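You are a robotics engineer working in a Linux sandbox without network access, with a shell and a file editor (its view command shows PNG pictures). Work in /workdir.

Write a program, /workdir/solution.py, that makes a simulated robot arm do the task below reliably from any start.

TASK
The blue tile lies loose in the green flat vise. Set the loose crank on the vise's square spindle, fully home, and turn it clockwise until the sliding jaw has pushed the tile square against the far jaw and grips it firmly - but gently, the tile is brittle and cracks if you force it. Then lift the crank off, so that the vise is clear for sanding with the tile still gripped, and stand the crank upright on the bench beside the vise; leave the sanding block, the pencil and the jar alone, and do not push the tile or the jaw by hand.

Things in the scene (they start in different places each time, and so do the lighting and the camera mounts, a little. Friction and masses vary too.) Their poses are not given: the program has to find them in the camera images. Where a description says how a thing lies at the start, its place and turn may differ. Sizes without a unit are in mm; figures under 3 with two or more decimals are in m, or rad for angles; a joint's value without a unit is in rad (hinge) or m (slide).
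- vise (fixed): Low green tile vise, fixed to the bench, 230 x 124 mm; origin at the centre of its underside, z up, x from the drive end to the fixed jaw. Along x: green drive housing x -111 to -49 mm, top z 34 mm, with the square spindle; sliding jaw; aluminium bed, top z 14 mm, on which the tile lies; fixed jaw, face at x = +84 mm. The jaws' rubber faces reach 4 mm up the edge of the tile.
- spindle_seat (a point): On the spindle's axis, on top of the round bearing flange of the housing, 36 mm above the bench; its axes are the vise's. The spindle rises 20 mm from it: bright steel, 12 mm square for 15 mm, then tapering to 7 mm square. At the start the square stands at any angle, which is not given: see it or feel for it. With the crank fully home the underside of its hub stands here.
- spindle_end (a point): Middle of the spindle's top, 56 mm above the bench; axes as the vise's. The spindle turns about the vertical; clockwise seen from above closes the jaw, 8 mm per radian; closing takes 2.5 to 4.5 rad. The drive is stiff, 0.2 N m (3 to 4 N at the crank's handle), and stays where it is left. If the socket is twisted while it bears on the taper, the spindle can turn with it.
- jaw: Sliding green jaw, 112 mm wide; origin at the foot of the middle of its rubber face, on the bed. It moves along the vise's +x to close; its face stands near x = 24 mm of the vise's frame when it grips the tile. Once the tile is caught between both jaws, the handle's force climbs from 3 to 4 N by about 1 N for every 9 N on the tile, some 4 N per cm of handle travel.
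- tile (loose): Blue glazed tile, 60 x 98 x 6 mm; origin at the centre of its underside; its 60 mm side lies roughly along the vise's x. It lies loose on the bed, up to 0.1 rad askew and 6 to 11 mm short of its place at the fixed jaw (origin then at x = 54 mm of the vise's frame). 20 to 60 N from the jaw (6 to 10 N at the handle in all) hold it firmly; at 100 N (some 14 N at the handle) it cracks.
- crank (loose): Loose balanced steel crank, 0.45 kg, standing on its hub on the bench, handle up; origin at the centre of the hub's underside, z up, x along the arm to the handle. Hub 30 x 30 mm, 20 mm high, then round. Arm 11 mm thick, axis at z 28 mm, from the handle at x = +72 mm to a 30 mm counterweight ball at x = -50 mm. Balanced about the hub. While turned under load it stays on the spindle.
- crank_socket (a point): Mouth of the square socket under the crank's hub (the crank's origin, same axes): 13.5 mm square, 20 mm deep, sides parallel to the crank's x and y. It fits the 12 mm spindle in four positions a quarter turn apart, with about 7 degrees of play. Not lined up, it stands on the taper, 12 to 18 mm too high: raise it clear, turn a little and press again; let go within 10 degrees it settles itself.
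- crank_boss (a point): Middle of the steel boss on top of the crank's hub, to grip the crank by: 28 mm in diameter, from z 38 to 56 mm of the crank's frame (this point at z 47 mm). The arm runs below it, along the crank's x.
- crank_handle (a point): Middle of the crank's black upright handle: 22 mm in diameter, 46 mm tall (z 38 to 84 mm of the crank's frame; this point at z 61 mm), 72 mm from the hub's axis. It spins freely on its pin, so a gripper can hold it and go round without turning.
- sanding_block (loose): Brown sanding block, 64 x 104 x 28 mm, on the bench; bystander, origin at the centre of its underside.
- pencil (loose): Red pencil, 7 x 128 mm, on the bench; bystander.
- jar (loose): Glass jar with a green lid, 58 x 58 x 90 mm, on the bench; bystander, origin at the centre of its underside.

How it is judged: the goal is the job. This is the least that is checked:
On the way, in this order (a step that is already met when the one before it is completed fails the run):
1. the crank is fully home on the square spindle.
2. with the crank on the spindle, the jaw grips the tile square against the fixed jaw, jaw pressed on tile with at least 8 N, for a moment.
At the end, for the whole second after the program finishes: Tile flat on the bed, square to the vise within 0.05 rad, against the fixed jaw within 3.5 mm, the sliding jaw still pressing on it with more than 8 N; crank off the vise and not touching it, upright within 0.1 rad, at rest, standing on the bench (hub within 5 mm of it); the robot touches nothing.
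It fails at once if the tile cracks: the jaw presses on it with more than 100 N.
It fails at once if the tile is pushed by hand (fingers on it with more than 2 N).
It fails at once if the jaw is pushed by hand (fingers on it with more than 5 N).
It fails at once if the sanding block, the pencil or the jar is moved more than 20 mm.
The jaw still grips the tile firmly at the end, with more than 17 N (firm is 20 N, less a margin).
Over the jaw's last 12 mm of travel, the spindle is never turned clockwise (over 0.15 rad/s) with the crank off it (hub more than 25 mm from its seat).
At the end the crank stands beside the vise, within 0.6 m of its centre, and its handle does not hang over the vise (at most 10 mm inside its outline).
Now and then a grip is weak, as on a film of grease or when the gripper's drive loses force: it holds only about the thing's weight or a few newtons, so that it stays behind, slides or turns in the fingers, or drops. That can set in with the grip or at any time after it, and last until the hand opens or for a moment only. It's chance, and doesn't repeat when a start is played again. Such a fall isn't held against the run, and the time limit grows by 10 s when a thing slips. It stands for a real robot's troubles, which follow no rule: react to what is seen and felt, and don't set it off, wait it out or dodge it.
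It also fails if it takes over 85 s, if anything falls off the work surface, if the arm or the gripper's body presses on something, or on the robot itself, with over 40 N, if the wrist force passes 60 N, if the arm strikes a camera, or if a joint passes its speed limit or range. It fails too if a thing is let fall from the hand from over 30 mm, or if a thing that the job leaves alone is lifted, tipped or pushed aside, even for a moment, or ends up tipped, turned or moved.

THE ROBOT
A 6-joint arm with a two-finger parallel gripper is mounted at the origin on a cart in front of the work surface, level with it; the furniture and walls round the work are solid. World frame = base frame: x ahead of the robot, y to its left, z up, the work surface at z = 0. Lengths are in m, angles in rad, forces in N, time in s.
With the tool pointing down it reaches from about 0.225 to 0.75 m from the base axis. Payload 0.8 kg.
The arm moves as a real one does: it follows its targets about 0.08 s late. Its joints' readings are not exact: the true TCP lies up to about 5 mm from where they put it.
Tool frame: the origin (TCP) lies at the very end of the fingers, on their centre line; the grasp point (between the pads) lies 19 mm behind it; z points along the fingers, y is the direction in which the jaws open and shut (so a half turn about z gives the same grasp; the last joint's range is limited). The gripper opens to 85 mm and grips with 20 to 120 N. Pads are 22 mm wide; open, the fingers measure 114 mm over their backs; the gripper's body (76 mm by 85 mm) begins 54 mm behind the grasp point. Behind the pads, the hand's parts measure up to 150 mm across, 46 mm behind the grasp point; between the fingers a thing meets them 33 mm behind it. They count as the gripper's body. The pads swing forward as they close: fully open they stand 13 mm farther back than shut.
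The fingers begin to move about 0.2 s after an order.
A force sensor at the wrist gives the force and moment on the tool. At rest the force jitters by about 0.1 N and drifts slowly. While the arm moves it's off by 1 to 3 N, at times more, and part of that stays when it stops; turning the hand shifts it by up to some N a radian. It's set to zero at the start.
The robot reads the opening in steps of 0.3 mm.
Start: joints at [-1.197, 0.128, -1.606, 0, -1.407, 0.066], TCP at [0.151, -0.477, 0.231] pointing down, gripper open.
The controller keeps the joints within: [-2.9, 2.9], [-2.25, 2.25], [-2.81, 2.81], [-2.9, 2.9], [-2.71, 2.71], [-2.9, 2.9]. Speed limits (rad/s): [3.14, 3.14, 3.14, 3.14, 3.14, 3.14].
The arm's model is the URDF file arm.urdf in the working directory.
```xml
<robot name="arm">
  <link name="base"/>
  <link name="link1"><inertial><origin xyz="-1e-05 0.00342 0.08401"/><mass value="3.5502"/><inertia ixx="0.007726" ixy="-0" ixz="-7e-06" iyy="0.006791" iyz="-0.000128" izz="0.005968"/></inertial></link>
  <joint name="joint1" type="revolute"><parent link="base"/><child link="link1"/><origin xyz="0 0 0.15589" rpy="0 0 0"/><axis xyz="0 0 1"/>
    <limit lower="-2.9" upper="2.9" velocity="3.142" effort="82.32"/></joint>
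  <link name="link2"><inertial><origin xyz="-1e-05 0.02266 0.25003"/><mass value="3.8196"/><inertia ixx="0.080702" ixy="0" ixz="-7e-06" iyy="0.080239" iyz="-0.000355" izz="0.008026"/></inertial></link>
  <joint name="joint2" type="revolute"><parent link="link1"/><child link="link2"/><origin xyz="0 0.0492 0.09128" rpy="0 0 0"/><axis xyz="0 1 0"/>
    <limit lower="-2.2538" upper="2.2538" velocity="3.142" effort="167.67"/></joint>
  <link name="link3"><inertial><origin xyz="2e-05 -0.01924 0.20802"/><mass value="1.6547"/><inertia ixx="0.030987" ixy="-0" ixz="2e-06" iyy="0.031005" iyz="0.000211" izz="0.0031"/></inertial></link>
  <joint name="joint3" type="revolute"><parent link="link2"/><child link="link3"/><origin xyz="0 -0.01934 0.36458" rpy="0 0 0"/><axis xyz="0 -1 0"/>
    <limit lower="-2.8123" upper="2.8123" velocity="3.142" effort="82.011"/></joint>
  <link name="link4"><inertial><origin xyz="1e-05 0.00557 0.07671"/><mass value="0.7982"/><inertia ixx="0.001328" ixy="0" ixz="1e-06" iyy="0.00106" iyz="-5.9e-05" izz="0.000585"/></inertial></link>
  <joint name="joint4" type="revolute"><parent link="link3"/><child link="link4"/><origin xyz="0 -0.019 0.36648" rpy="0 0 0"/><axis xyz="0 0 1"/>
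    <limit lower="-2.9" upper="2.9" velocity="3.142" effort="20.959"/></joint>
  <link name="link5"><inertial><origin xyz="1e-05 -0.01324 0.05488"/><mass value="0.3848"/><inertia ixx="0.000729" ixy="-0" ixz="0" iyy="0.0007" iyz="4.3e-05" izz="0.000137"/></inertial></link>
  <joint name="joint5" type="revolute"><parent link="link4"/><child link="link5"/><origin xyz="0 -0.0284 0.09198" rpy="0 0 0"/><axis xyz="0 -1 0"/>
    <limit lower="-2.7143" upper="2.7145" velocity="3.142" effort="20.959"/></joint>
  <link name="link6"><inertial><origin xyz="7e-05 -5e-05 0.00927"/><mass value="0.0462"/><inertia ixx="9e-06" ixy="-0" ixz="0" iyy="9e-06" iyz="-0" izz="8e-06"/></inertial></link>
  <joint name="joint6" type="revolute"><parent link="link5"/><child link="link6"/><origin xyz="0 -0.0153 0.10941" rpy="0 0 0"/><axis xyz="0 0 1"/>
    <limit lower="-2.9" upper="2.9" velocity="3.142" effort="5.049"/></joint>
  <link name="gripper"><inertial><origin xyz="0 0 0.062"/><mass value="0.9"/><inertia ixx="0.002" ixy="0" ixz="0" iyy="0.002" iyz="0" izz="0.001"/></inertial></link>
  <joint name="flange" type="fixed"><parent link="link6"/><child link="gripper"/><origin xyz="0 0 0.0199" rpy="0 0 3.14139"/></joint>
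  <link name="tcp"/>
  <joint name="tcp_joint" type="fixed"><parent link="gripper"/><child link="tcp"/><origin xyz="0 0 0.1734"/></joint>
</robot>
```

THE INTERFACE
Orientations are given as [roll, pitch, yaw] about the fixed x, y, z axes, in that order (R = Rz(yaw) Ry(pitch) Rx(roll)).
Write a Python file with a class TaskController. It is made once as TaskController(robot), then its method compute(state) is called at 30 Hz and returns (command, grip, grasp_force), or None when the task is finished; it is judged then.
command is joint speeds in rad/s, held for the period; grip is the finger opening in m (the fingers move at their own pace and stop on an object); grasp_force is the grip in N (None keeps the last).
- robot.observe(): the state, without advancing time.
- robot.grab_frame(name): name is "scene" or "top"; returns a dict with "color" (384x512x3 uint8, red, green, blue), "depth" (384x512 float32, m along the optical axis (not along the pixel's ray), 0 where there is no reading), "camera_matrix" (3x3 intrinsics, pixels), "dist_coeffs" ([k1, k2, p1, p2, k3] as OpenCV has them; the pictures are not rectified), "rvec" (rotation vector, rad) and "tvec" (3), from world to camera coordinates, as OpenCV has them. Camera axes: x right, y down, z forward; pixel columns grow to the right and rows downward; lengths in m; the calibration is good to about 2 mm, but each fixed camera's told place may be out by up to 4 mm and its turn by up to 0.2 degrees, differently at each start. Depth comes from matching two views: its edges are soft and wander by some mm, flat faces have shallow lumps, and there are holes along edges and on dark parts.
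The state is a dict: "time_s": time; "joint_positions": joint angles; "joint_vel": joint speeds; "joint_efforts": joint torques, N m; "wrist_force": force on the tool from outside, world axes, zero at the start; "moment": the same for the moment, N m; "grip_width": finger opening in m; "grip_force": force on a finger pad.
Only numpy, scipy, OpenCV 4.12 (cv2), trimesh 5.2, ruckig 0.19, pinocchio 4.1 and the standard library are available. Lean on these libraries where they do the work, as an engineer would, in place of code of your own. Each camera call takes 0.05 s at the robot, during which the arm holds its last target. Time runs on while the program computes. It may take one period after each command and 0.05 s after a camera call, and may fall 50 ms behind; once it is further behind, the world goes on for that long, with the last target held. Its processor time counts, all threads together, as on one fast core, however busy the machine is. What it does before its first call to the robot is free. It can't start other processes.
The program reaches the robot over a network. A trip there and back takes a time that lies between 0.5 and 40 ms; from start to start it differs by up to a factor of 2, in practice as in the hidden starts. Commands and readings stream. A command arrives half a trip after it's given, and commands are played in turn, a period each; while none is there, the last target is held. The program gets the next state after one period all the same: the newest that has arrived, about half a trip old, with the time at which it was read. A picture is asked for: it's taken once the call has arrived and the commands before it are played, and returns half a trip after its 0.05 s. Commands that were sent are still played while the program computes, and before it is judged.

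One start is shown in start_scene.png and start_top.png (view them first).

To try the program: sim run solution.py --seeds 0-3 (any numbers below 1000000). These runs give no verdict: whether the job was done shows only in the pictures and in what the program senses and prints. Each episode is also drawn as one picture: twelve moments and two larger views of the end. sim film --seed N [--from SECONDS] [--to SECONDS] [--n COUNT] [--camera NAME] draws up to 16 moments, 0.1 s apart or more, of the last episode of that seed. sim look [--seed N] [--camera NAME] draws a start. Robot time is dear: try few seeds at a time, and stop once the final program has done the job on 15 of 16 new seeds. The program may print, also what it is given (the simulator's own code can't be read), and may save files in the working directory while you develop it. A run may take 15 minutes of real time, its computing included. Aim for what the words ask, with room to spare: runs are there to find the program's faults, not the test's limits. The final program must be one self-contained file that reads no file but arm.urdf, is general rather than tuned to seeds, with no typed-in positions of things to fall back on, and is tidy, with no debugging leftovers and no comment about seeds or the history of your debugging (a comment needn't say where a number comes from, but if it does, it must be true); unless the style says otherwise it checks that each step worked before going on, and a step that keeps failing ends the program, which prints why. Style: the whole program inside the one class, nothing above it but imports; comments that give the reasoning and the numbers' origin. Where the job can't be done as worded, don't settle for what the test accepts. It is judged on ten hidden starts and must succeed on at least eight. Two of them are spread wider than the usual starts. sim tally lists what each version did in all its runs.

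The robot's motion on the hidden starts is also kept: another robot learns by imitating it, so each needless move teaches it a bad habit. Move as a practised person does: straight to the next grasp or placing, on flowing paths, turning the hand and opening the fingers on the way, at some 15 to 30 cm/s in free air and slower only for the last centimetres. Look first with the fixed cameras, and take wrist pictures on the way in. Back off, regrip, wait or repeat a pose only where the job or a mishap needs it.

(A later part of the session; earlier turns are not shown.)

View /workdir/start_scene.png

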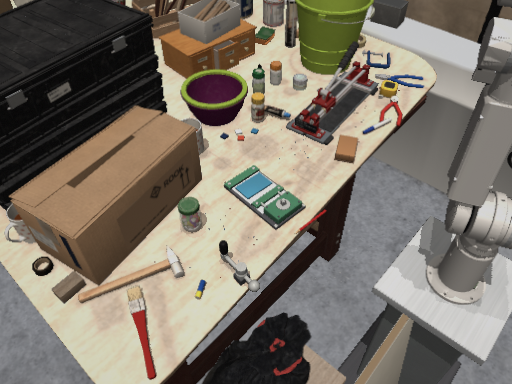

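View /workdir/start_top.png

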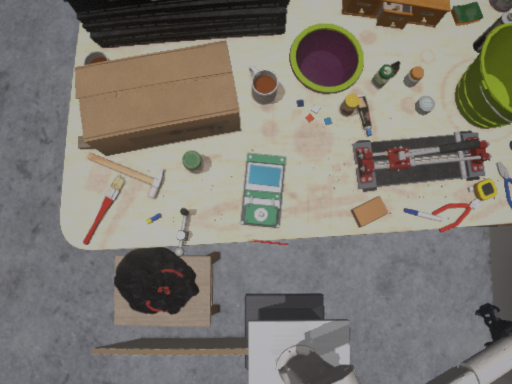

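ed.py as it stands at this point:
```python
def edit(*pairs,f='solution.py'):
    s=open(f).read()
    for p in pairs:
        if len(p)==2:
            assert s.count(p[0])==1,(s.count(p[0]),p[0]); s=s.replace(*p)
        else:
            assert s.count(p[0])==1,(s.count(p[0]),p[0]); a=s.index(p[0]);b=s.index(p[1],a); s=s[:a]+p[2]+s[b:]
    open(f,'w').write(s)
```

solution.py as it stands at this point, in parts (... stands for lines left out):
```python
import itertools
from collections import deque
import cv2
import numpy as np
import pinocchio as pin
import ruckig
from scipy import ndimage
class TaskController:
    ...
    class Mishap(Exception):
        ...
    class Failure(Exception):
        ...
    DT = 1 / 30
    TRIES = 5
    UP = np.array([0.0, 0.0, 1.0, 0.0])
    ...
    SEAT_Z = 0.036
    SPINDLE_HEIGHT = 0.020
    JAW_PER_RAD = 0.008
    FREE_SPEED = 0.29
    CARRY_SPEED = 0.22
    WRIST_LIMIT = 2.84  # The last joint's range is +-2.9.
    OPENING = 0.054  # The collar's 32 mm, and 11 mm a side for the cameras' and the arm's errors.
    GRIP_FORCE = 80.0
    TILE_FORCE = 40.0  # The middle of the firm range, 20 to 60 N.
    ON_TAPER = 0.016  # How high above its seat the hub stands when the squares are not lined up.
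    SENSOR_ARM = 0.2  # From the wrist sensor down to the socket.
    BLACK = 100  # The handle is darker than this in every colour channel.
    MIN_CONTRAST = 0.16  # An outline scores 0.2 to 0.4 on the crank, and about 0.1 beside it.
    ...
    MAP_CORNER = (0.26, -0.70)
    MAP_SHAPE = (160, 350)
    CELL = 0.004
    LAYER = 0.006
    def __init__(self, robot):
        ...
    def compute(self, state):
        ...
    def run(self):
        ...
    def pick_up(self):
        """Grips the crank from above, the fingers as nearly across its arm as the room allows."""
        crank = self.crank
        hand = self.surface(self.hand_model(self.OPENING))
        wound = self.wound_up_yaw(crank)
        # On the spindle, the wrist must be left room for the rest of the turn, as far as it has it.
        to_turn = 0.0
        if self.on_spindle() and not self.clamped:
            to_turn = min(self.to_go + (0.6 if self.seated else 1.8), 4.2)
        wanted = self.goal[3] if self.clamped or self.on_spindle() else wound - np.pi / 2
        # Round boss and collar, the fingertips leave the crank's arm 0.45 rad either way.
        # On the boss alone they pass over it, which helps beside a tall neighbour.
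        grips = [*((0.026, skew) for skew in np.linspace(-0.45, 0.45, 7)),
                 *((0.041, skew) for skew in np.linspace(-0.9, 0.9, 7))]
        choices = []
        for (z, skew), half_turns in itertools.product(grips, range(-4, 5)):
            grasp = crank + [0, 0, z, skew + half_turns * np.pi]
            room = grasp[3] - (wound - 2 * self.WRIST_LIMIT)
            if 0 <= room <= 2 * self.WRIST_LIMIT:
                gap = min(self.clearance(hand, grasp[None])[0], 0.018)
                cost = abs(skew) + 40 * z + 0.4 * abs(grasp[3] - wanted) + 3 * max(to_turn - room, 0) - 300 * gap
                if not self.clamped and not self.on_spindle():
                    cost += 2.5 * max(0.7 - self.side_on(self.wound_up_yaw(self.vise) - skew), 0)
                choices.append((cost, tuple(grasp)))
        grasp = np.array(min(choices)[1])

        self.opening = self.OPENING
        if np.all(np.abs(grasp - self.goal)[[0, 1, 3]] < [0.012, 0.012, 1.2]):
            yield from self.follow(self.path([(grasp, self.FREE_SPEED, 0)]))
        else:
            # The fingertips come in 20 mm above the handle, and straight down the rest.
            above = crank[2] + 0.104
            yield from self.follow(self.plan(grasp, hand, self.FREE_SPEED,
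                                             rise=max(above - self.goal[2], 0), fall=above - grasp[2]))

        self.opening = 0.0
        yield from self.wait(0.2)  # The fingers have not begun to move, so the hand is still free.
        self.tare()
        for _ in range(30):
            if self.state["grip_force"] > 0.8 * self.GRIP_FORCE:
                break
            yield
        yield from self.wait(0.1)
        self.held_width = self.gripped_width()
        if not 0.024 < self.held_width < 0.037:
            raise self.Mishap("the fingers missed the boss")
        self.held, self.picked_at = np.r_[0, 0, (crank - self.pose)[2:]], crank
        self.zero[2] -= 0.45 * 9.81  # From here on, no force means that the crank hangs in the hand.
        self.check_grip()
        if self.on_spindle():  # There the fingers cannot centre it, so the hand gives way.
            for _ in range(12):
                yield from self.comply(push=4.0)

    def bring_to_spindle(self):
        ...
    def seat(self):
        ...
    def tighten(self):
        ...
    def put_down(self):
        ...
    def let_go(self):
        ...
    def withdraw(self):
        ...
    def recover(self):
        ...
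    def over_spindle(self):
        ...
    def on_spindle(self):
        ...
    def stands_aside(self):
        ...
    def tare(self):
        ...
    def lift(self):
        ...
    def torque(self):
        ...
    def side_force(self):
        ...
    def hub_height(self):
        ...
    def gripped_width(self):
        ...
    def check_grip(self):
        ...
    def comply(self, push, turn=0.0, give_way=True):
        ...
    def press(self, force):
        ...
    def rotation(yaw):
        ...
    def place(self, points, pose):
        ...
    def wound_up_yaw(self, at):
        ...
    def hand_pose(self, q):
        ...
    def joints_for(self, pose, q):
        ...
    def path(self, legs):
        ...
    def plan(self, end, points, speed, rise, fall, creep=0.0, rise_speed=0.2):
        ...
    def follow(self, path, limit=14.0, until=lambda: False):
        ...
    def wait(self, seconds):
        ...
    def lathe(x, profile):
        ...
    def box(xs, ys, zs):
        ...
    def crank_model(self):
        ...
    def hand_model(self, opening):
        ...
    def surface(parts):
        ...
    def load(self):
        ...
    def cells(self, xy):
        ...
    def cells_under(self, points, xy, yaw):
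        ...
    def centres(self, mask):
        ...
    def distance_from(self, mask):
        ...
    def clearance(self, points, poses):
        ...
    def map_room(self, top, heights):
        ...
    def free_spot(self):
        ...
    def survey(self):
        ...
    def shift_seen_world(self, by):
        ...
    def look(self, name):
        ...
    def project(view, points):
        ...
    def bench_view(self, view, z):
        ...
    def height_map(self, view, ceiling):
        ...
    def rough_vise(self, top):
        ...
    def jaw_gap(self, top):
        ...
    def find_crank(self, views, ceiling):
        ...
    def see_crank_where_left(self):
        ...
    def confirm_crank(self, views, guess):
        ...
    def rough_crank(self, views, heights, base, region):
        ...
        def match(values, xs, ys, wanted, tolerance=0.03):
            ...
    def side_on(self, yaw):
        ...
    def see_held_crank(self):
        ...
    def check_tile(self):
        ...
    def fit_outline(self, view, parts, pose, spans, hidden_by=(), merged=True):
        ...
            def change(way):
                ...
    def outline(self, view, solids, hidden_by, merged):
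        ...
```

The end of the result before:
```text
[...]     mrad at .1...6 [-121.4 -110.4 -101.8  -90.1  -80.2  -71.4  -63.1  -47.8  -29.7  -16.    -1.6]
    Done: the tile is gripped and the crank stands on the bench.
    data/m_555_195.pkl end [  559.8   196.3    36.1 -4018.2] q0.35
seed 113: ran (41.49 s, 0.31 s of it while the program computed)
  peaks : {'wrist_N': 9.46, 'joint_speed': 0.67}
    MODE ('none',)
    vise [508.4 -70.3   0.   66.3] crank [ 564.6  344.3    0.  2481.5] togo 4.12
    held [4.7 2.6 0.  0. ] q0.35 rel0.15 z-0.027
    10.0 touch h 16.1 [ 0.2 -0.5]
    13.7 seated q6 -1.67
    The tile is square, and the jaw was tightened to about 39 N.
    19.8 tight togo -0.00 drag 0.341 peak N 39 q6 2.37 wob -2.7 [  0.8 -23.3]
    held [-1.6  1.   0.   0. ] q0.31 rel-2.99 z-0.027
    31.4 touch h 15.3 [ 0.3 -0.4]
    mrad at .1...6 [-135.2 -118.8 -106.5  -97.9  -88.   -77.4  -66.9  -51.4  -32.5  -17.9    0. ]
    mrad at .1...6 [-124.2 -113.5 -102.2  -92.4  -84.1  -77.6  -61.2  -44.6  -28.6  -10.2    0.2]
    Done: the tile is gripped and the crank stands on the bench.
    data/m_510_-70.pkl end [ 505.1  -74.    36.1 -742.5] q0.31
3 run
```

```bash
cd /workdir; awk 'length>120{print FILENAME": "FNR}' solution.py; wc -l solution.py; sed -n '1,92p;340,760p' solution.py
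```

```text
solution.py: 639
845 solution.py
import itertools
from collections import deque

import cv2
import numpy as np
import pinocchio as pin
import ruckig
from scipy import ndimage


class TaskController:
    """Clamps the tile in the vise with the loose crank, then puts the crank aside.

    One grasp does the whole job. The crank is held over its hub, so the last joint's axis is
    the spindle's: that joint turns the crank, and the wrist sensor reads the drive's torque.

    The job is a generator: each `yield` is one period, in which the arm is sent to self.goal.
    A pose is [x, y, z, yaw]; the hand points down. Shapes are written in mm, all else in SI.
    """

    class Mishap(Exception):
        """A step went wrong, and a new grasp may put it right."""

    class Failure(Exception):
        """The job cannot go on."""

    DT = 1 / 30
    TRIES = 5
    UP = np.array([0.0, 0.0, 1.0, 0.0])

    # From the task's description.
    SEAT_Z = 0.036
    SPINDLE_HEIGHT = 0.020
    JAW_PER_RAD = 0.008

    FREE_SPEED = 0.29
    CARRY_SPEED = 0.22
    WRIST_LIMIT = 2.84  # The last joint's range is +-2.9.
    OPENING = 0.054  # The collar's 32 mm, and 11 mm a side for the cameras' and the arm's errors.
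    GRIP_FORCE = 80.0
    TILE_FORCE = 40.0  # The middle of the firm range, 20 to 60 N.
    ON_TAPER = 0.016  # How high above its seat the hub stands when the squares are not lined up.
    SENSOR_ARM = 0.2  # From the wrist sensor down to the socket.
    BLACK = 100  # The handle is darker than this in every colour channel.
    MIN_CONTRAST = 0.16  # An outline scores 0.2 to 0.4 on the crank, and about 0.1 beside it.

    # Grid of the bench maps, over the arm's reach in front of the cart.
    MAP_CORNER = (0.26, -0.70)
    MAP_SHAPE = (160, 350)
    CELL = 0.004
    LAYER = 0.006

    def __init__(self, robot):
        cv2.setNumThreads(1)
        self.robot = robot
        self.model = pin.buildModelFromUrdf("arm.urdf")
        self.data = self.model.createData()
        self.tcp = self.model.getFrameId("tcp")
        self.crank_parts = self.crank_model()

        self.state = self.pose = self.goal = self.q_sent = None
        self.opening = self.OPENING
        self.wrenches = deque(maxlen=5)
        self.zero = np.zeros(6)
        self.drag = deque(maxlen=9)  # The latest torques of the drive running free.

        self.camera_shift = {"top": np.zeros(3), "scene": np.zeros(3)}
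        self.camera_bearing = None  # Of the scene camera, from the spindle.
        self.map_origin = np.array(self.MAP_CORNER)
        self.room = self.bare = None  # Maps of distance: to obstacles, by height; to all but bare bench.
        self.vise = self.crank = self.picked_at = None
        self.held = self.held_width = None  # The crank's pose in the hand's frame, and its width there.
        self.to_go = None  # The turn that is still needed to close the jaw.
        self.seated = self.clamped = False
        self.job = self.run()

    def compute(self, state):
        self.state = state
        self.pose = self.hand_pose(np.array(state["joint_positions"]))
        self.wrenches.append(np.r_[state["wrist_force"], state["moment"]])
        if self.q_sent is None:
            self.q_sent, self.goal = np.array(state["joint_positions"]), self.pose.copy()
        try:
            next(self.job)
            q = self.joints_for(self.goal, self.q_sent)
        except StopIteration:
            print("Done: the tile is gripped and the crank stands on the bench.")
            return None
        except self.Failure as why:
            print(f"Stopped: {why}.")
            return None
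        step = np.clip(q, self.model.lowerPositionLimit + 0.02, self.model.upperPositionLimit - 0.02) - self.q_sent
            except self.Mishap as why:
                print(f"Then {why}.")
        yield from self.withdraw()

    def over_spindle(self):
        return np.linalg.norm(self.crank[:2] - self.vise[:2]) < 0.018

    def on_spindle(self):
        return self.over_spindle() and self.crank[2] < self.SEAT_Z + self.SPINDLE_HEIGHT - 0.001

    def stands_aside(self):
        """Whether the crank is on the bench with all of it outside the vise's outline."""
        points = self.place(self.surface(self.crank_parts), self.crank)
        local = (points - self.vise[:3]) @ self.rotation(self.vise[3])
        over = (np.abs(local[:, 0] - 0.080) < 0.118) & (np.abs(local[:, 1]) < 0.065)
        return self.crank[2] < 0.005 and not over.any()

    # ------------------------------------------------------------------ touch

    def tare(self):
        self.zero = np.mean(self.wrenches, axis=0)
        self.drag.clear()

    def lift(self):
        """Upward force on the hand."""
        return self.wrenches[-1][2] - self.zero[2]

    def torque(self):
        """Torque against a clockwise turn."""
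        return self.wrenches[-1][5] - self.zero[5]

    def side_force(self):
        """Level force on the socket as x + iy, from the moments, which drift far less than the forces."""
        mx, my = (self.wrenches[-1] - self.zero)[3:5]
        return complex(-my, mx) / self.SENSOR_ARM

    def hub_height(self):
        return self.pose[2] + self.held[2] - self.SEAT_Z

    def gripped_width(self):
        """The opening reads less as the fingers bend: 4 mm less at 80 N than at 10 N."""
        return self.state["grip_width"] + self.state["grip_force"] * 0.004 / 70

    def check_grip(self):
        """Keeps track of the held crank, and notices when the grip on it fails."""
        if self.held is None:
            return
        self.crank = np.r_[self.place(self.held[:3], self.pose), self.pose[3] + self.held[3]]
        if self.state["grip_width"] < 0.02:
            raise self.Mishap("the crank slid out of the fingers")
        if self.held_width is not None:
            # Let go on the taper, the crank may topple; a weak grip can still steady and turn it there.
            on_taper = self.on_spindle() and not (self.seated or self.clamped)
            if self.state["grip_force"] < 0.75 * self.GRIP_FORCE and not on_taper:
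                raise self.Mishap("the grip went weak")
            if self.gripped_width() < self.held_width - 0.0014:  # Off the collar, towards the boss.
                raise self.Mishap("the crank slid in the fingers")

    def comply(self, push, turn=0.0, give_way=True):
        """One period on the spindle: turns clockwise, presses down with `push` and gives way sideways.

        The arm yields about 1 mm to 8 N and answers after 0.13 s, so gains near 0.8 mm/s per N
        settle without ringing. A crank held off centre makes the hand go round a small circle,
        and giving way while turning tells by how much.
        """
        across = 1j * np.exp(1j * self.goal[3])
        give = 0.0008 * self.side_force() * self.DT * give_way
        if turn > 0.2:
            self.held[0] = np.clip(self.held[0] + 1.2 * (give / across).real, -0.011, 0.011)
        shift = give + self.held[0] * across * turn * self.DT
        sink = np.clip(0.0007 * (push - self.lift()), -0.01, 0.018)
        self.goal = self.goal + [shift.real, shift.imag, -sink * self.DT, -turn * self.DT]
        yield
        self.check_grip()
        if self.hub_height() < -0.004:
            raise self.Mishap("the fingers slid down the crank")
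        if abs(self.side_force()) > 35 or self.lift() > 35:
            raise self.Mishap("the crank binds on the spindle")
        if turn > 0 and self.q_sent[5] > self.WRIST_LIMIT:
            raise self.Mishap("the wrist has run out of turn and needs a new grasp")

    def press(self, force):
        """Lowers the crank on the spindle until it resists with `force`, letting it turn into line."""
        for _ in range(round(4 / self.DT)):
            # Short of the seat, a stop under torque is only friction on the square's flanks.
            if self.lift() > force - 1 and (abs(self.torque()) < 0.05 or self.hub_height() < 0.003):
                return
            # It may go faster while it slides freely down the square.
            sliding = 0.003 < self.hub_height() < 0.012 and self.lift() < 5
            yield from self.comply(push=25.0 if sliding else force + 6, turn=np.clip(-1.5 * self.torque(), -0.3, 0.15))
        raise self.Mishap("the crank met no firm stop")

    # ------------------------------------------------------------------ motion

    @staticmethod
    def rotation(yaw):
        return pin.rpy.rpyToMatrix(0.0, 0.0, float(yaw))

    def place(self, points, pose):
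        return points @ self.rotation(pose[3]).T + pose[:3]

    def wound_up_yaw(self, at):
        """The hand's yaw over a place when the last joint has all its clockwise travel before it."""
        # The links' sideways offsets in the URDF add up to 33 mm.
        return np.arctan2(at[1], at[0]) + np.arcsin(0.033 / np.hypot(at[0], at[1])) + self.WRIST_LIMIT

    def hand_pose(self, q):
        pin.framesForwardKinematics(self.model, self.data, q)
        tcp = self.data.oMf[self.tcp]
        yaw = np.unwrap([q[0] - q[5], np.arctan2(tcp.rotation[1, 0], tcp.rotation[0, 0])])[1]
        return np.r_[tcp.translation, yaw]

    def joints_for(self, pose, q):
        turn = pin.rpy.rpyToMatrix(np.pi, 0.0, pose[3])
        for _ in range(20):
            jacobian = pin.computeFrameJacobian(self.model, self.data, q, self.tcp, pin.LOCAL_WORLD_ALIGNED)
            tcp = pin.updateFramePlacement(self.model, self.data, self.tcp)
            error = np.r_[pose[:3] - tcp.translation, pin.log3(turn @ tcp.rotation.T)]
            if np.abs(error).max() < 1e-6:
                return q
            q = q + np.linalg.solve(jacobian, error)
        raise self.Failure("a place is out of the arm's reach")

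    def path(self, legs):
        """Poses, one a period, along legs of (end, speed, overlap).

        Each leg is a jerk-limited stroke. It starts before the last has ended, by `overlap` of
        the shorter one's time, and the strokes add up, which rounds the corners.
        """
        steps, start, end_tick, last_count = np.zeros((1200, 4)), self.goal, 0, 0
        for end, speed, overlap in legs:
            stroke = end - start
            length = max(np.linalg.norm(stroke[:3]), 0.13 * abs(stroke[3]))  # A radian counts as 13 cm.
            if length < 1e-5:
                continue
            ask, profile = ruckig.InputParameter(1), ruckig.Trajectory(1)
            ask.target_position, ask.max_velocity = [length], [speed]
            ask.max_acceleration, ask.max_jerk = [0.7], [4.0]
            ruckig.Ruckig(1).calculate(ask, profile)
            count = int(np.ceil(profile.duration / self.DT))
            done = [profile.at_time(t)[0][0] / length for t in np.linspace(0, profile.duration, count + 1)]
            first = end_tick - int(overlap * min(count, last_count))
            steps[first:first + count] += np.outer(np.diff(done), stroke)
            start, end_tick, last_count = end, first + count, count
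        return self.goal + steps[:max(end_tick, 1)].cumsum(axis=0)

    def plan(self, end, points, speed, rise, fall, creep=0.0, rise_speed=0.2):
        """The lowest arch to `end` that keeps `points` (hand's frame) clear of what was seen."""
        ends = np.array([self.goal, end])
        end_gaps = self.clearance(points, ends)
        tried = []
        for more_rise, more_fall in sorted(itertools.product((0.0, 0.02, 0.045, 0.08, 0.13), repeat=2), key=sum):
            path = self.path([(self.goal + (rise + more_rise) * self.UP, rise_speed, 0),
                              (end + (fall + more_fall) * self.UP, speed, 0.45),
                              (end + creep * self.UP, speed, 0.55),
                              (end, 0.03, 0.35)])
            # 20 mm are asked for, but near a cramped end only a little more than there is.
            away = np.linalg.norm((path[:, None] - ends) * [1, 1, 0, 0.08], axis=-1)
            wanted = np.minimum((end_gaps - 0.005 + 0.4 * away).min(axis=1), 0.02)
            tried.append((np.maximum(wanted - self.clearance(points, path), 0).sum(), path))
            if tried[-1][0] == 0:
                break
        return min(tried, key=lambda arch: arch[0])[1]

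    def follow(self, path, limit=14.0, until=lambda: False):
        """Plays a path, stopping if the grip fails or the hand meets more than `limit` newtons."""
        for pose in path:
            step, self.goal = pose - self.goal, pose.copy()
            yield
            try:
                self.check_grip()
            except self.Mishap:
                for share in np.linspace(0.8, 0.0, 5):
                    self.goal = self.goal + share * step
                    yield
                raise
            if until():
                return
            against = -self.lift() if step[2] > 0 else self.lift()
            if max(against, abs(self.side_force())) > limit:
                self.goal = self.pose - 0.002 * step / max(np.linalg.norm(step[:3]), 0.002)
                yield from self.wait(0.2)
                raise self.Mishap("the hand ran into something")

    def wait(self, seconds):
        for _ in range(round(seconds / self.DT)):
            yield
            self.check_grip()

    # ------------------------------------------------------------------ shapes and room

    @staticmethod
    def lathe(x, profile):
        """Corners of a round part with an upright axis at x, from its (radius, z) profile."""
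        a = np.linspace(0, 2 * np.pi, 24, endpoint=False)
        return 1e-3 * np.vstack([np.c_[x + r * np.cos(a), r * np.sin(a), np.full(a.size, z)] for r, z in profile])

    @staticmethod
    def box(xs, ys, zs):
        return 1e-3 * np.array(list(itertools.product(xs, ys, zs)))

    def crank_model(self):
        """Convex parts of the crank; sizes that the description lacks are read off the pictures."""
        latitude = np.linspace(-1.4, 1.4, 11)
        hub = self.box((-15, 15), (-15, 15), (0, 20))
        collar = self.lathe(0, [(16, 20), (16, 36)])
        boss = self.lathe(0, [(14, 36), (14, 56)])
        arm = self.lathe(28, [(5.5, x) for x in (-50, -25, 30, 45, 72)])[:, ::-1]
        ball = self.lathe(-50, zip(15 * np.cos(latitude), 28 + 15 * np.sin(latitude)))
        eye = self.lathe(72, [(10, 21), (10, 36)])
        handle = self.lathe(72, [(9, 38), (11, 44), (11, 77), (9, 82), (6, 84)])
        return [hub, collar, boss, arm, ball, eye, handle]

    def hand_model(self, opening):
        """Convex parts of the hand, z up from the fingertips: its body, the fingers and their links."""
        w = 500 * opening
        parts = [self.lathe(0, [(36, 73), (42, 100), (40, 173)])]
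        for side in ([1, 1, 1], [1, -1, 1]):
            parts.append(side * self.box((-11, 0, 11), (w, w + 15), (0, 45)))
            parts.append(side * np.vstack([self.box((-14, 0, 14), (w, w + 17), (38,)),
                                           self.box((-16, 0, 16), (w, w + 27), (52,)),
                                           self.box((-19, 0, 19), (w, w + 35), (65,)),
                                           self.box((-19, 0, 19), (0, 68), (90, 110))]))
        return parts

    @staticmethod
    def surface(parts):
        """The parts' corners, thinned to one in each 8 mm cube."""
        points = np.vstack(parts)
        return points[np.unique(np.rint(points / 0.008), axis=0, return_index=True)[1]]

    def load(self):
        """Points of the hand and of the crank in it."""
        return self.surface([*self.hand_model(0.032), *(self.place(p, self.held) for p in self.crank_parts)])

    def cells(self, xy):
        ij = np.clip(np.rint((xy - self.map_origin) / self.CELL).astype(int), 0, np.array(self.MAP_SHAPE) - 1)
        return ij[..., 0], ij[..., 1]

    def cells_under(self, points, xy, yaw):
        """Map cells under `points` for many placings at once; xy and yaw broadcast."""
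        turned = (points[:, 0] + 1j * points[:, 1]) * np.exp(1j * yaw)[..., None]
        return self.cells(xy[..., None, :] + np.stack([turned.real, turned.imag], axis=-1))

    def centres(self, mask):
        return np.argwhere(mask) * self.CELL + self.map_origin

    def distance_from(self, mask):
        return cv2.distanceTransform((~mask).astype(np.uint8), cv2.DIST_L2, 5) * self.CELL

    def clearance(self, points, poses):
        """For each pose, the least level distance from `points` to anything that stands as high."""
        layer = np.clip((poses[:, 2:3] + points[:, 2]) // self.LAYER, 0, len(self.room) - 1).astype(int)
        return self.room[(layer, *self.cells_under(points, poses[:, :2], poses[:, 3]))].min(axis=1)

    def map_room(self, top, heights):
        """Maps what is in the way (all but the crank), and where the bench is bare."""
        crank = np.zeros(self.MAP_SHAPE, bool)
        crank[self.cells(self.place(np.vstack(self.crank_parts), self.crank)[:, :2])] = True
        solid = np.where((self.distance_from(crank) < 0.012) | (heights < 0.012), -1.0, heights)
        patches, _ = ndimage.label(solid > 0)
        solid[np.bincount(patches.ravel())[patches] < 12] = -1.0  # Specks are stray readings off edges.
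        spindle = self.place(self.box((-4, 0, 4), (-4, 0, 4), (56,)), self.vise)  # Too thin to show in depth.
        solid[self.cells(spindle[:, :2])] = spindle[:, 2]
        self.room = np.array([self.distance_from(solid + 0.009 > z) for z in np.arange(0, 0.3, self.LAYER)])

        # Low things, such as the pencil, show only by their colour.
        flat = np.abs(heights) < 0.012
        colour = cv2.cvtColor(self.bench_view(top, 0.003), cv2.COLOR_RGB2LAB)[..., 1:].astype(float)
        plain = np.linalg.norm(colour - np.median(colour[flat], axis=0), axis=-1) < 16
        self.bare = self.distance_from(~(flat & plain))

    def free_spot(self):
        """The hand's pose for standing the crank on bare bench, near by and with room all round."""
        xy = self.centres(self.bare > min(0.04, 0.8 * self.bare.max()))[::3]
        xy = xy[np.abs(np.linalg.norm(xy, axis=1) - 0.48) < 0.2]
        xy = xy[np.argsort(np.linalg.norm(xy - self.goal[:2], axis=1))[:400]]
        if not len(xy):
            raise self.Failure("there is no free place for the crank")
        poses = np.array([(*p, -self.held[2], self.goal[3] + turn) for p in xy for turn in np.linspace(-1.5, 1.5, 7)])
        poses = poses[np.abs(self.wound_up_yaw(poses.T) - self.WRIST_LIMIT - poses[:, 3]) < self.WRIST_LIMIT]
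        spine = self.box((-60, -30, 30, 55, 80), (0,), (0,))
        under_arm = self.bare[self.cells_under(spine, poses[:, :2], poses[:, 3] + self.held[3])].min(axis=1)
        cost = (np.linalg.norm(poses[:, :2] - self.goal[:2], axis=1) + 0.05 * np.abs(poses[:, 3] - self.goal[3])
                - 5 * np.minimum(self.bare[self.cells(poses[:, :2])], 0.055) - 10 * np.minimum(under_arm, 0.04)
                - 20 * np.minimum(self.clearance(self.surface(self.hand_model(self.OPENING)), poses), 0.03))
        return poses[cost.argmin()]

    # ------------------------------------------------------------------ sight

    def survey(self):
        """Finds the vise, the jaw, the crank and the room between things, before the arm moves."""
        views = top, scene = [self.look("top"), self.look("scene")]
        # The vise's frame is put under the spindle here, 80 mm short of the vise's centre.
        flange = self.lathe(0, [(22, 35), (22, 36)])
        housing = self.box((-31, 31), (-50, 50), (34,))
        fixed_jaw = self.box((165, 191), (-61, 61), (21,))
        vise, _ = self.fit_outline(top, [flange, housing, fixed_jaw], self.rough_vise(top),
                                   (0.006, 0.006, 0, 0.12), merged=False)
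        fits = [self.fit_outline(view, [flange], vise, (span, span, 0, 0))[0] for view, span in zip(views, (0.004, 0.015))]
        self.vise = np.mean(fits, axis=0)
        # The cameras are shifted to agree on the spindle, where it matters.
        for view, fit in zip(views, fits):
            self.camera_shift[view["name"]] = (self.vise - fit)[:3]
            view["tvec"] = view["tvec"] - view["R"] @ self.camera_shift[view["name"]]
        x, y, _ = -scene["tvec"] @ scene["R"] - self.vise[:3]
        self.camera_bearing = np.arctan2(y, x)
        self.to_go = self.jaw_gap(top) / self.JAW_PER_RAD
        self.map_room(top, self.find_crank(views, 0.4))

    def shift_seen_world(self, by):
        """Moves all that the cameras say sideways, to agree with the arm."""
        by = by * [1, 1, 0, 0]
        self.vise, self.map_origin = self.vise + by, self.map_origin + by[:2]
        self.camera_shift = {name: shift + by[:3] for name, shift in self.camera_shift.items()}

    def look(self, name):
        view = dict(self.robot.grab_frame(name), name=name)
        view["R"] = cv2.Rodrigues(np.asarray(view["rvec"], float))[0]
        view["tvec"] = np.ravel(view["tvec"]) - view["R"] @ self.camera_shift[name]
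        # On a log scale an edge in the hand's shadow counts about as much as one in the light.
        view["soft"] = np.log(cv2.GaussianBlur(view["color"].astype(np.float32), (3, 3), 0.5) + 20)
        return view

    @staticmethod
    def project(view, points):
        return cv2.projectPoints(np.ascontiguousarray(points, float), view["rvec"], view["tvec"],
                                 view["camera_matrix"], view["dist_coeffs"])[0][:, 0]

    def bench_view(self, view, z):
        """The picture laid on the map's grid, true for things at height z."""
        (x, y), cell = self.map_origin, self.CELL
        to_camera = view["R"] @ np.array([[0, cell, x], [cell, 0, y], [0, 0, z]])
        to_camera[:, 2] += view["tvec"]
        maps = cv2.initUndistortRectifyMap(view["camera_matrix"], view["dist_coeffs"], np.linalg.inv(to_camera),
                                           np.eye(3), self.MAP_SHAPE[::-1], cv2.CV_32FC1)
        return cv2.remap(view["color"], *maps, cv2.INTER_LINEAR)

    def height_map(self, view, ceiling):
        """Height above the bench of what is seen below `ceiling`; -1 where nothing is."""
        depth = cv2.medianBlur(view["depth"], 3)
        v, u = np.nonzero(depth)
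        rays = cv2.undistortPoints(np.c_[u, v].astype(np.float32)[:, None], view["camera_matrix"], view["dist_coeffs"])
        points = (np.c_[rays[:, 0], np.ones(len(u))] * depth[v, u, None] - view["tvec"]) @ view["R"]
        points[:, 2] -= np.median(points[np.abs(points[:, 2]) < 0.015, 2])
        points = points[(points[:, 2] > -0.02) & (points[:, 2] < ceiling)]
        heights = np.full(self.MAP_SHAPE, -1.0)
        np.maximum.at(heights, self.cells(points[:, :2]), points[:, 2])
        heights[[0, -1]] = heights[:, [0, -1]] = -1.0  # The border has collected all that lies beyond it.
        return np.where(heights > -1, heights, ndimage.grey_closing(heights, size=3))

    def rough_vise(self, top):
        """Looks for a bright disc on green, with blue and then green again further along."""
        hsv = cv2.cvtColor(self.bench_view(top, 0.028), cv2.COLOR_RGB2HSV)
        green = cv2.inRange(hsv, (52, 40, 45), (87, 255, 255)) > 0
        blue = cv2.inRange(hsv, (89, 55, 60), (112, 255, 255)) > 0
        xy = self.centres(~green & (ndimage.uniform_filter(1.0 * green, 17) > 0.35))
        yaws = np.linspace(-np.pi, np.pi, 120, endpoint=False)
        on_green = np.vstack([self.lathe(0, [(26, 0)])[::2], self.box((-18, 18), (-44, 44), (0,)),
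                              self.box((172, 184), (-40, 0, 40), (0,))])
        off_green = np.vstack([self.lathe(0, [(17, 0)])[::2], self.box((-18, 18), (-57, 57), (0,)),
                               self.box((172, 184), (-66, 66), (0,))])
        on_blue = self.box((110, 140), (-30, 30), (0,))
        score = np.prod([mask[self.cells_under(points, xy[:, None], yaws)].mean(axis=-1)
                         for mask, points in ((green, on_green), (~green, off_green), (blue, on_blue))], axis=0)
        if score.max(initial=0) < 0.5:
            raise self.Failure("the vise with its tile is not to be seen")
        i, j = np.nonzero(score >= 0.97 * score.max())
        return np.r_[xy[i].mean(axis=0), 0.0, np.angle(np.exp(1j * yaws[j]).sum())]

    def jaw_gap(self, top):
        """How far the jaw has to go: its face is where green ends, and grips 104 mm from the spindle."""
        xs = np.arange(55, 92, 0.5)
        strip = self.project(top, self.place(self.box(xs, range(-24, 25, 4), (22,)), self.vise))
        colours = cv2.remap(top["soft"], strip.reshape(len(xs), -1, 2).astype(np.float32), None, cv2.INTER_LINEAR)
        edge = ndimage.gaussian_filter1d(np.exp(colours[..., 0]).mean(axis=1), 3, order=1)
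        return 1e-3 * (104 - xs[edge.argmax()])

    def find_crank(self, views, ceiling):
        """Finds the upright crank on the bench, the vise or the spindle. Returns the height map."""
        from_top, from_scene = (self.height_map(view, ceiling) for view in views)
        heights = np.where(from_top > -1, from_top, from_scene)
        local = (self.centres(heights > -2) - self.vise[:2]) @ self.rotation(self.vise[3])[:2, :2]
        x, y = local.T.reshape(2, *self.MAP_SHAPE)
        supports = [(0.0, (np.abs(x - 0.08) > 0.115) | (np.abs(y) > 0.062)),
                    (0.02, (np.abs(x - 0.115) < 0.08) & (np.abs(y) < 0.062)),
                    (0.035, (np.abs(x) < 0.035) & (np.abs(y) < 0.05) & (np.hypot(x, y) > 0.02)),
                    (0.044, np.hypot(x, y) < 0.01)]
        score, guess = max((self.rough_crank(views, heights, *support) for support in supports), key=lambda f: f[0])
        if score < 0.75 or not self.confirm_crank(views, guess):
            raise self.Failure("the crank is not to be seen standing upright")
        return heights

    def see_crank_where_left(self):
        height = self.SEAT_Z + 0.008 if self.over_spindle() else 0.0
        return self.confirm_crank([self.look("scene")], np.r_[self.crank[:2], height, self.crank[3]])

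    def confirm_crank(self, views, guess):
        """Refines a guess at the standing crank's pose, and adopts it if the pictures bear it out."""
        mounted = guess[2] > self.SEAT_Z
        spans = (0.012, 0.012, 0, 0.18)
        if mounted:  # Only its height and yaw are open then, and the height shows from the side.
            views, guess, spans = views[-1:], np.r_[self.vise[:2], guess[2:]], (0, 0, 0.011, 0.3)
        fits = []
        for view in views:
            pose, contrast = self.fit_outline(view, self.crank_parts, guess, spans)
            handle = self.project(view, self.place(self.box((72,), (0,), (66,)), pose))[0]
            if contrast > self.MIN_CONTRAST and cv2.getRectSubPix(view["color"], (1, 1), handle).max() < self.BLACK:
                fits.append((pose, contrast))
        if not fits:
            return False
        self.crank = np.mean([pose for pose, _ in fits], axis=0)
        self.crank[3] = max(fits, key=lambda fit: fit[1])[0][3]
        self.seated = mounted and self.crank[2] < self.SEAT_Z + 0.007
        if mounted:
            self.crank[2] = self.SEAT_Z + (0.0 if self.seated else self.ON_TAPER)
        return True

    def rough_crank(self, views, heights, base, region):
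        """Best (score, pose) for a boss, a ball and a black handle standing at height `base` in `region`."""
        h = np.maximum(heights - base, 0)
```

```bash
cd /workdir; python - <<'E'
from ed import edit
edit(
("(span, span, 0, 0))[0] for view, span in zip(views, (0.004, 0.015))]","(span, span, 0, 0))[0]\n                for view, span in zip(views, (0.004, 0.015))]"),
("        heights = np.where(from_top > -1, from_top, from_scene)\n","        heights = np.where(from_top > -1, from_top, from_scene)  # The slanting view smears; it only fills holes.\n"),
("        supports = [(0.0,","        # Height and region of each: bench, tile and jaws, housing, spindle (midway from seat to taper).\n        supports = [(0.0,"),
("        choices = []\n","        # Room beside the hand counts most; then a square, deep grip, little turning, and a\n        # crank that the camera will see from the side over the spindle.\n        choices = []\n"),
("        spine = self.box(","        # A short way and little turning, but above all room round the hub, the arm and the hand.\n        spine = self.box("),
)
E
awk 'length>120' solution.py; sim run solution.py --seeds 200-215 | grep -v "printed" | sed 's/(forces smoothed.*limit)//'; sim tally
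```

```text
seed 200: ran (23.07 s, 0.35 s of it while the program computed)
  peaks : {'wrist_N': 9.14, 'joint_speed': 0.47}
    The tile is square, and the jaw was tightened to about 38 N.
    Done: the tile is gripped and the crank stands on the bench.
seed 201: ran (23.12 s, 0.32 s of it while the program computed)
  peaks : {'wrist_N': 8.74, 'joint_speed': 0.32}
    The tile is square, and the jaw was tightened to about 42 N.
    Done: the tile is gripped and the crank stands on the bench.
seed 202: ran (22.2 s, 0.35 s of it while the program computed)
  peaks : {'wrist_N': 7.87, 'joint_speed': 0.36}
    The tile is square, and the jaw was tightened to about 41 N.
    Done: the tile is gripped and the crank stands on the bench.
seed 203: ran (23.34 s, 0.35 s of it while the program computed)
  peaks : {'wrist_N': 9.71, 'joint_speed': 0.31}
    The tile is square, and the jaw was tightened to about 41 N.
    Done: the tile is gripped and the crank stands on the bench.
seed 204: ran (28.27 s, 0.34 s of it while the program computed)
  peaks : {'wrist_N': 9.66, 'joint_speed': 0.62}
    At 5.6 s: the grip went weak.
    The tile is square, and the jaw was tightened to about 38 N.
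    Done: the tile is gripped and the crank stands on the bench.
seed 205: ran (22.91 s, 0.33 s of it while the program computed)
  peaks : {'wrist_N': 9.53, 'joint_speed': 0.62}
    The tile is square, and the jaw was tightened to about 40 N.
    Done: the tile is gripped and the crank stands on the bench.
seed 206: ran (22.08 s, 0.35 s of it while the program computed)
  peaks : {'wrist_N': 9.8, 'joint_speed': 0.62}
    The tile is square, and the jaw was tightened to about 40 N.
    Done: the tile is gripped and the crank stands on the bench.
seed 207: ran (22.87 s, 0.33 s of it while the program computed)
  peaks : {'wrist_N': 9.62, 'joint_speed': 0.51}
    The tile is square, and the jaw was tightened to about 39 N.
    Done: the tile is gripped and the crank stands on the bench.
seed 208: ran (21.9 s, 0.31 s of it while the program computed)
  peaks : {'wrist_N': 10.81, 'joint_speed': 0.36}
    The tile is square, and the jaw was tightened to about 40 N.
    Done: the tile is gripped and the crank stands on the bench.
seed 209: ran (22.43 s, 0.33 s of it while the program computed)
  peaks : {'wrist_N': 7.97, 'joint_speed': 0.45}
    The tile is square, and the jaw was tightened to about 39 N.
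    Done: the tile is gripped and the crank stands on the bench.
seed 210: ran (22.15 s, 0.27 s of it while the program computed)
  peaks : {'wrist_N': 12.07, 'joint_speed': 0.34}
    The tile is square, and the jaw was tightened to about 42 N.
    Done: the tile is gripped and the crank stands on the bench.
seed 211: ran (25.14 s, 0.29 s of it while the program computed)
  peaks : {'wrist_N': 9.44, 'joint_speed': 0.59}
    The tile is square, and the jaw was tightened to about 38 N.
    Done: the tile is gripped and the crank stands on the bench.
seed 212: ran (23.35 s, 0.32 s of it while the program computed)
  peaks : {'wrist_N': 10.93, 'joint_speed': 0.4}
    The tile is square, and the jaw was tightened to about 40 N.
    Done: the tile is gripped and the crank stands on the bench.
seed 213: ran (26.66 s, 0.33 s of it while the program computed)
  peaks : {'wrist_N': 10.22, 'joint_speed': 0.34}
    At 5.8 s: the grip went weak.
    The tile is square, and the jaw was tightened to about 42 N.
    Done: the tile is gripped and the crank stands on the bench.
seed 214: ran (24.17 s, 0.32 s of it while the program computed)
  peaks : {'wrist_N': 9.21, 'joint_speed': 0.44}
    The tile is square, and the jaw was tightened to about 40 N.
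    Done: the tile is gripped and the crank stands on the bench.
seed 215: ran (22.64 s, 0.35 s of it while the program computed)
  peaks : {'wrist_N': 7.55, 'joint_speed': 0.31}
    The tile is square, and the jaw was tightened to about 39 N.
    Done: the tile is gripped and the crank stands on the bench.
seed 200 drawn, picture: /workdir/pics/film_90_200.png
seed 201 drawn, picture: /workdir/pics/film_90_201.png
seed 202 drawn, picture: /workdir/pics/film_90_202.png
seed 203 drawn, picture: /workdir/pics/film_90_203.png
seed 204 drawn, picture: /workdir/pics/film_90_204.png
seed 205 drawn, picture: /workdir/pics/film_90_205.png
seed 206 drawn, picture: /workdir/pics/film_90_206.png
seed 207 drawn, picture: /workdir/pics/film_90_207.png
seed 208 drawn, picture: /workdir/pics/film_90_208.png
seed 209 drawn, picture: /workdir/pics/film_90_209.png
seed 210 drawn, picture: /workdir/pics/film_90_210.png
seed 211 drawn, picture: /workdir/pics/film_90_211.png
seed 212 drawn, picture: /workdir/pics/film_90_212.png
seed 213 drawn, picture: /workdir/pics/film_90_213.png
seed 214 drawn, picture: /workdir/pics/film_90_214.png
seed 215 drawn, picture: /workdir/pics/film_90_215.png
16 run
version 1, cap.py: 12 runs, on seeds 0-11; peak wrist force 0 N, highest fall 0 mm, largest shift of a thing to be left alone 0 mm
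version 2, e1.py: 3 runs, on seeds 0-2; peak wrist force 22 N, highest fall 0 mm, largest shift of a thing to be left alone 4 mm
version 3, e2.py: 3 runs, on seeds 1-3; peak wrist force 11 N, highest fall 0 mm, largest shift of a thing to be left alone 0 mm
version 4, e3.py: 3 runs, on seeds 3,6; peak wrist force 14 N, highest fall 0 mm, largest shift of a thing to be left alone 0 mm
version 5, dev.py: 4 runs, on seeds 0,4,6,11; peak wrist force 12 N, highest fall 1 mm, largest shift of a thing to be left alone 0 mm
version 6, dev.py: 8 runs, on seeds 0,4-5,7-10,12; peak wrist force 12 N, highest fall 0 mm, largest shift of a thing to be left alone 0 mm
version 7, dev_drop.py: 8 runs, on seeds 13-20; peak wrist force 11 N, highest fall 47 mm, largest shift of a thing to be left alone 1 mm
version 8, dev_inj.py: 10 runs, on seeds 0,4-5,7-10,12-13,17; peak wrist force 12 N, highest fall 30 mm, largest shift of a thing to be left alone 16 mm
version 9, dev_inj.py: 4 runs, on seeds 4-5,12,17; peak wrist force 10 N, highest fall 0 mm, largest shift of a thing to be left alone 0 mm
version 10, dev.py: 16 runs, on seeds 100-115; peak wrist force 14 N, highest fall 2 mm, largest shift of a thing to be left alone 0 mm
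version 11, dev_res.py: 3 runs, on seeds 12,108,113; peak wrist force 10 N, highest fall 0 mm, largest shift of a thing to be left alone 0 mm
version 12, solution.py as it stands: 16 runs, on seeds 200-215; peak wrist force 12 N, highest fall 0 mm, largest shift of a thing to be left alone 0 mm
```

```bash
cd /workdir; python - <<'E'
import cv2,numpy as np
r=[cv2.resize(cv2.imread(f'pics/film_90_{s}.png')[790:1000,790:1070],None,fx=1.7,fy=1.7,interpolation=cv2.INTER_CUBIC) for s in range(200,216)]
cv2.imwrite('pics/z.png',np.vstack([np.hstack(r[i:i+4]) for i in range(0,16,4)]))
E
mkdir -p scratch; for f in *.py *.txt; do [ $f = solution.py ] || mv $f scratch/; done; mv data scratch/; rm -rf __pycache__; ls
```

View /workdir/pics/z.png

View /workdir/pics/film_90_204.png

```text
arm.urdf
pics
scratch
solution.py
start_scene.png
start_top.png
```

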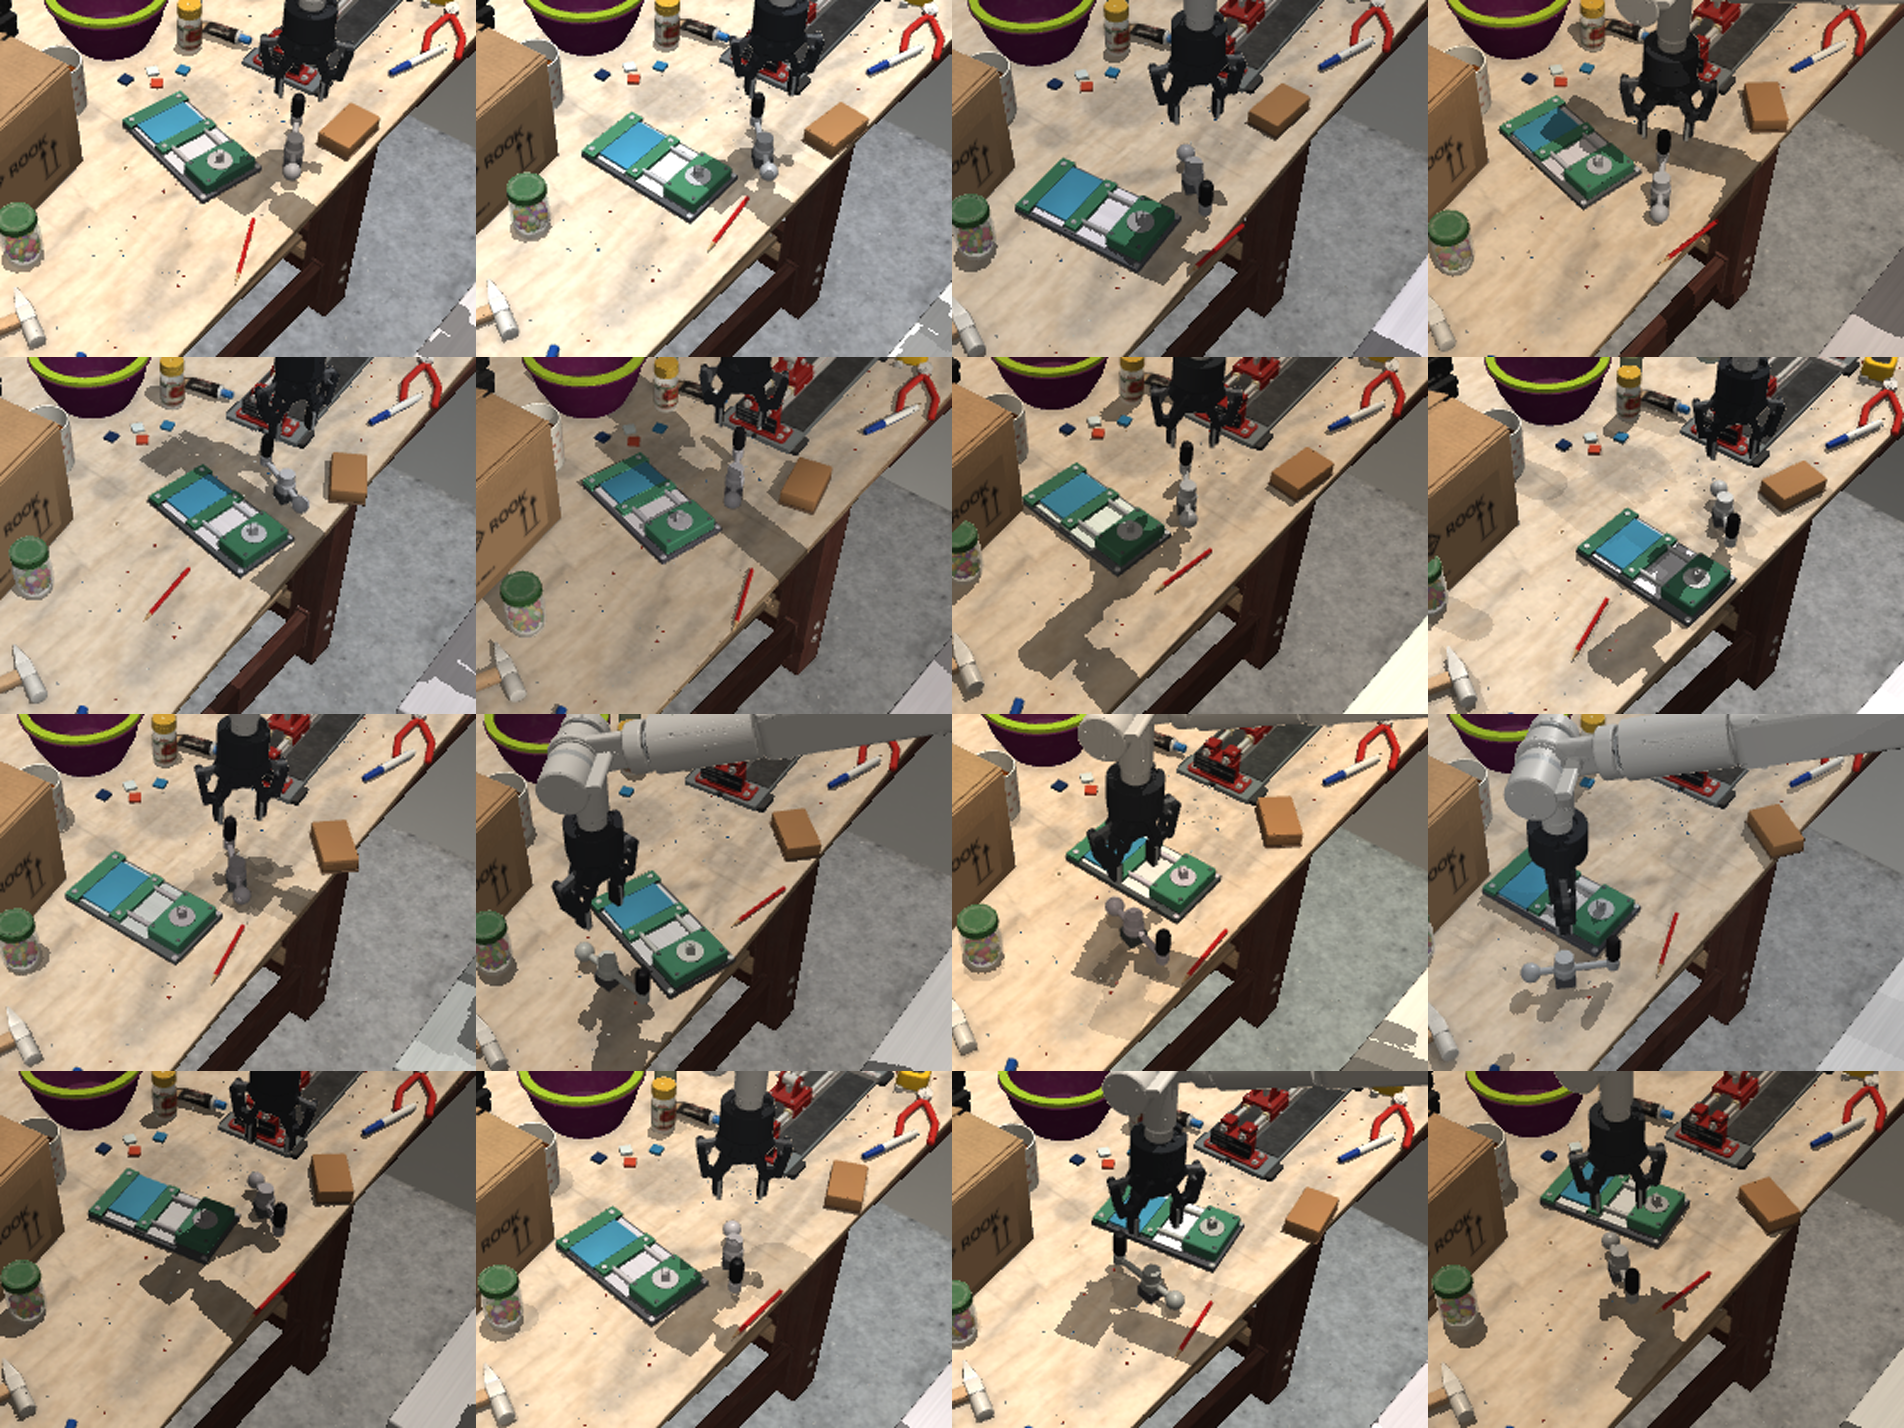

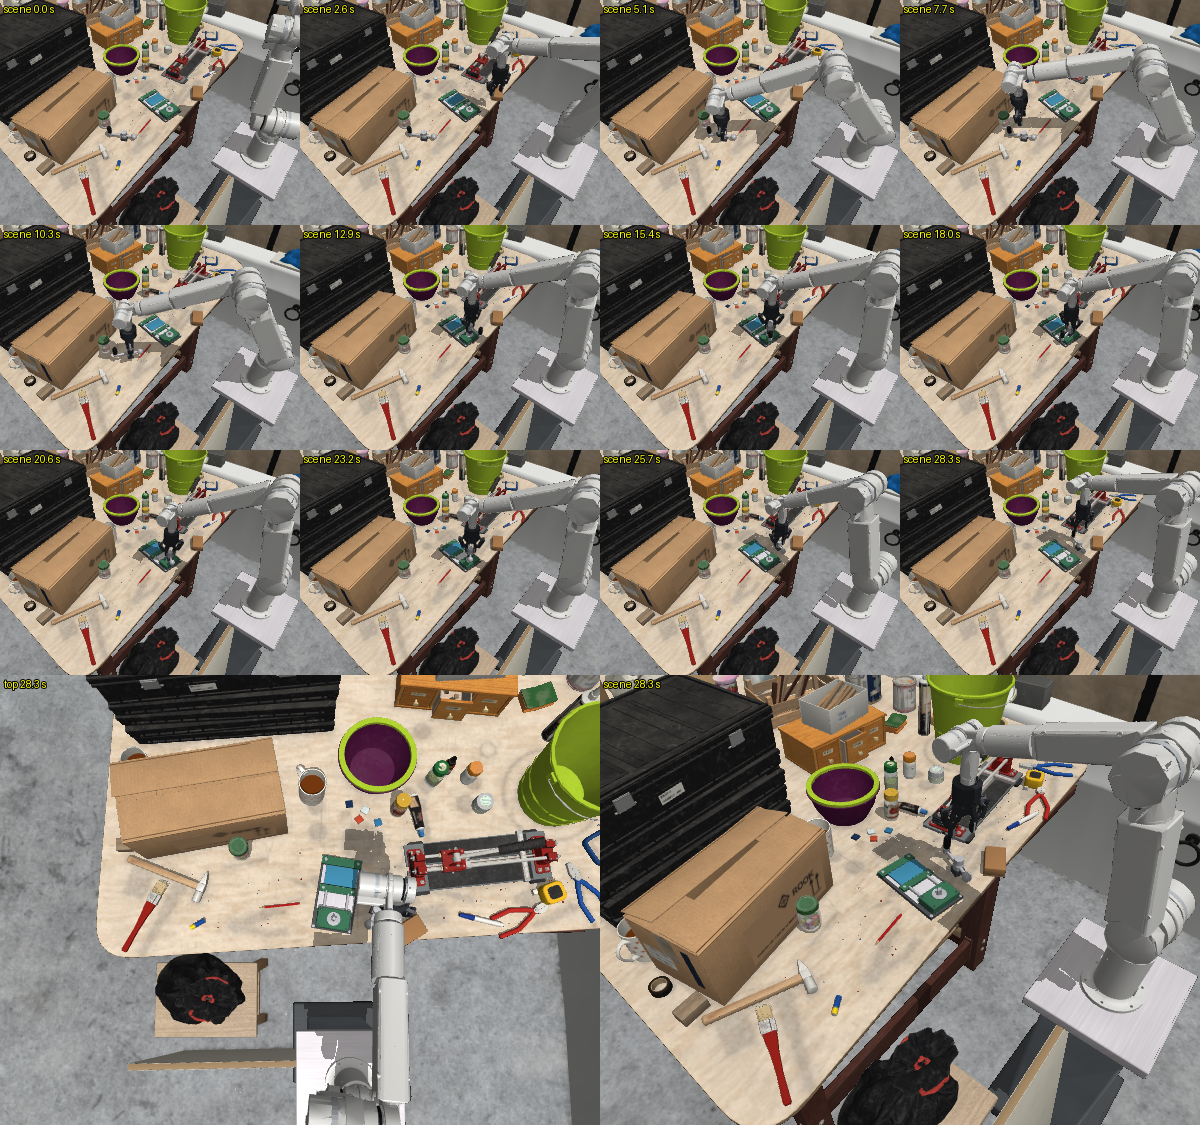

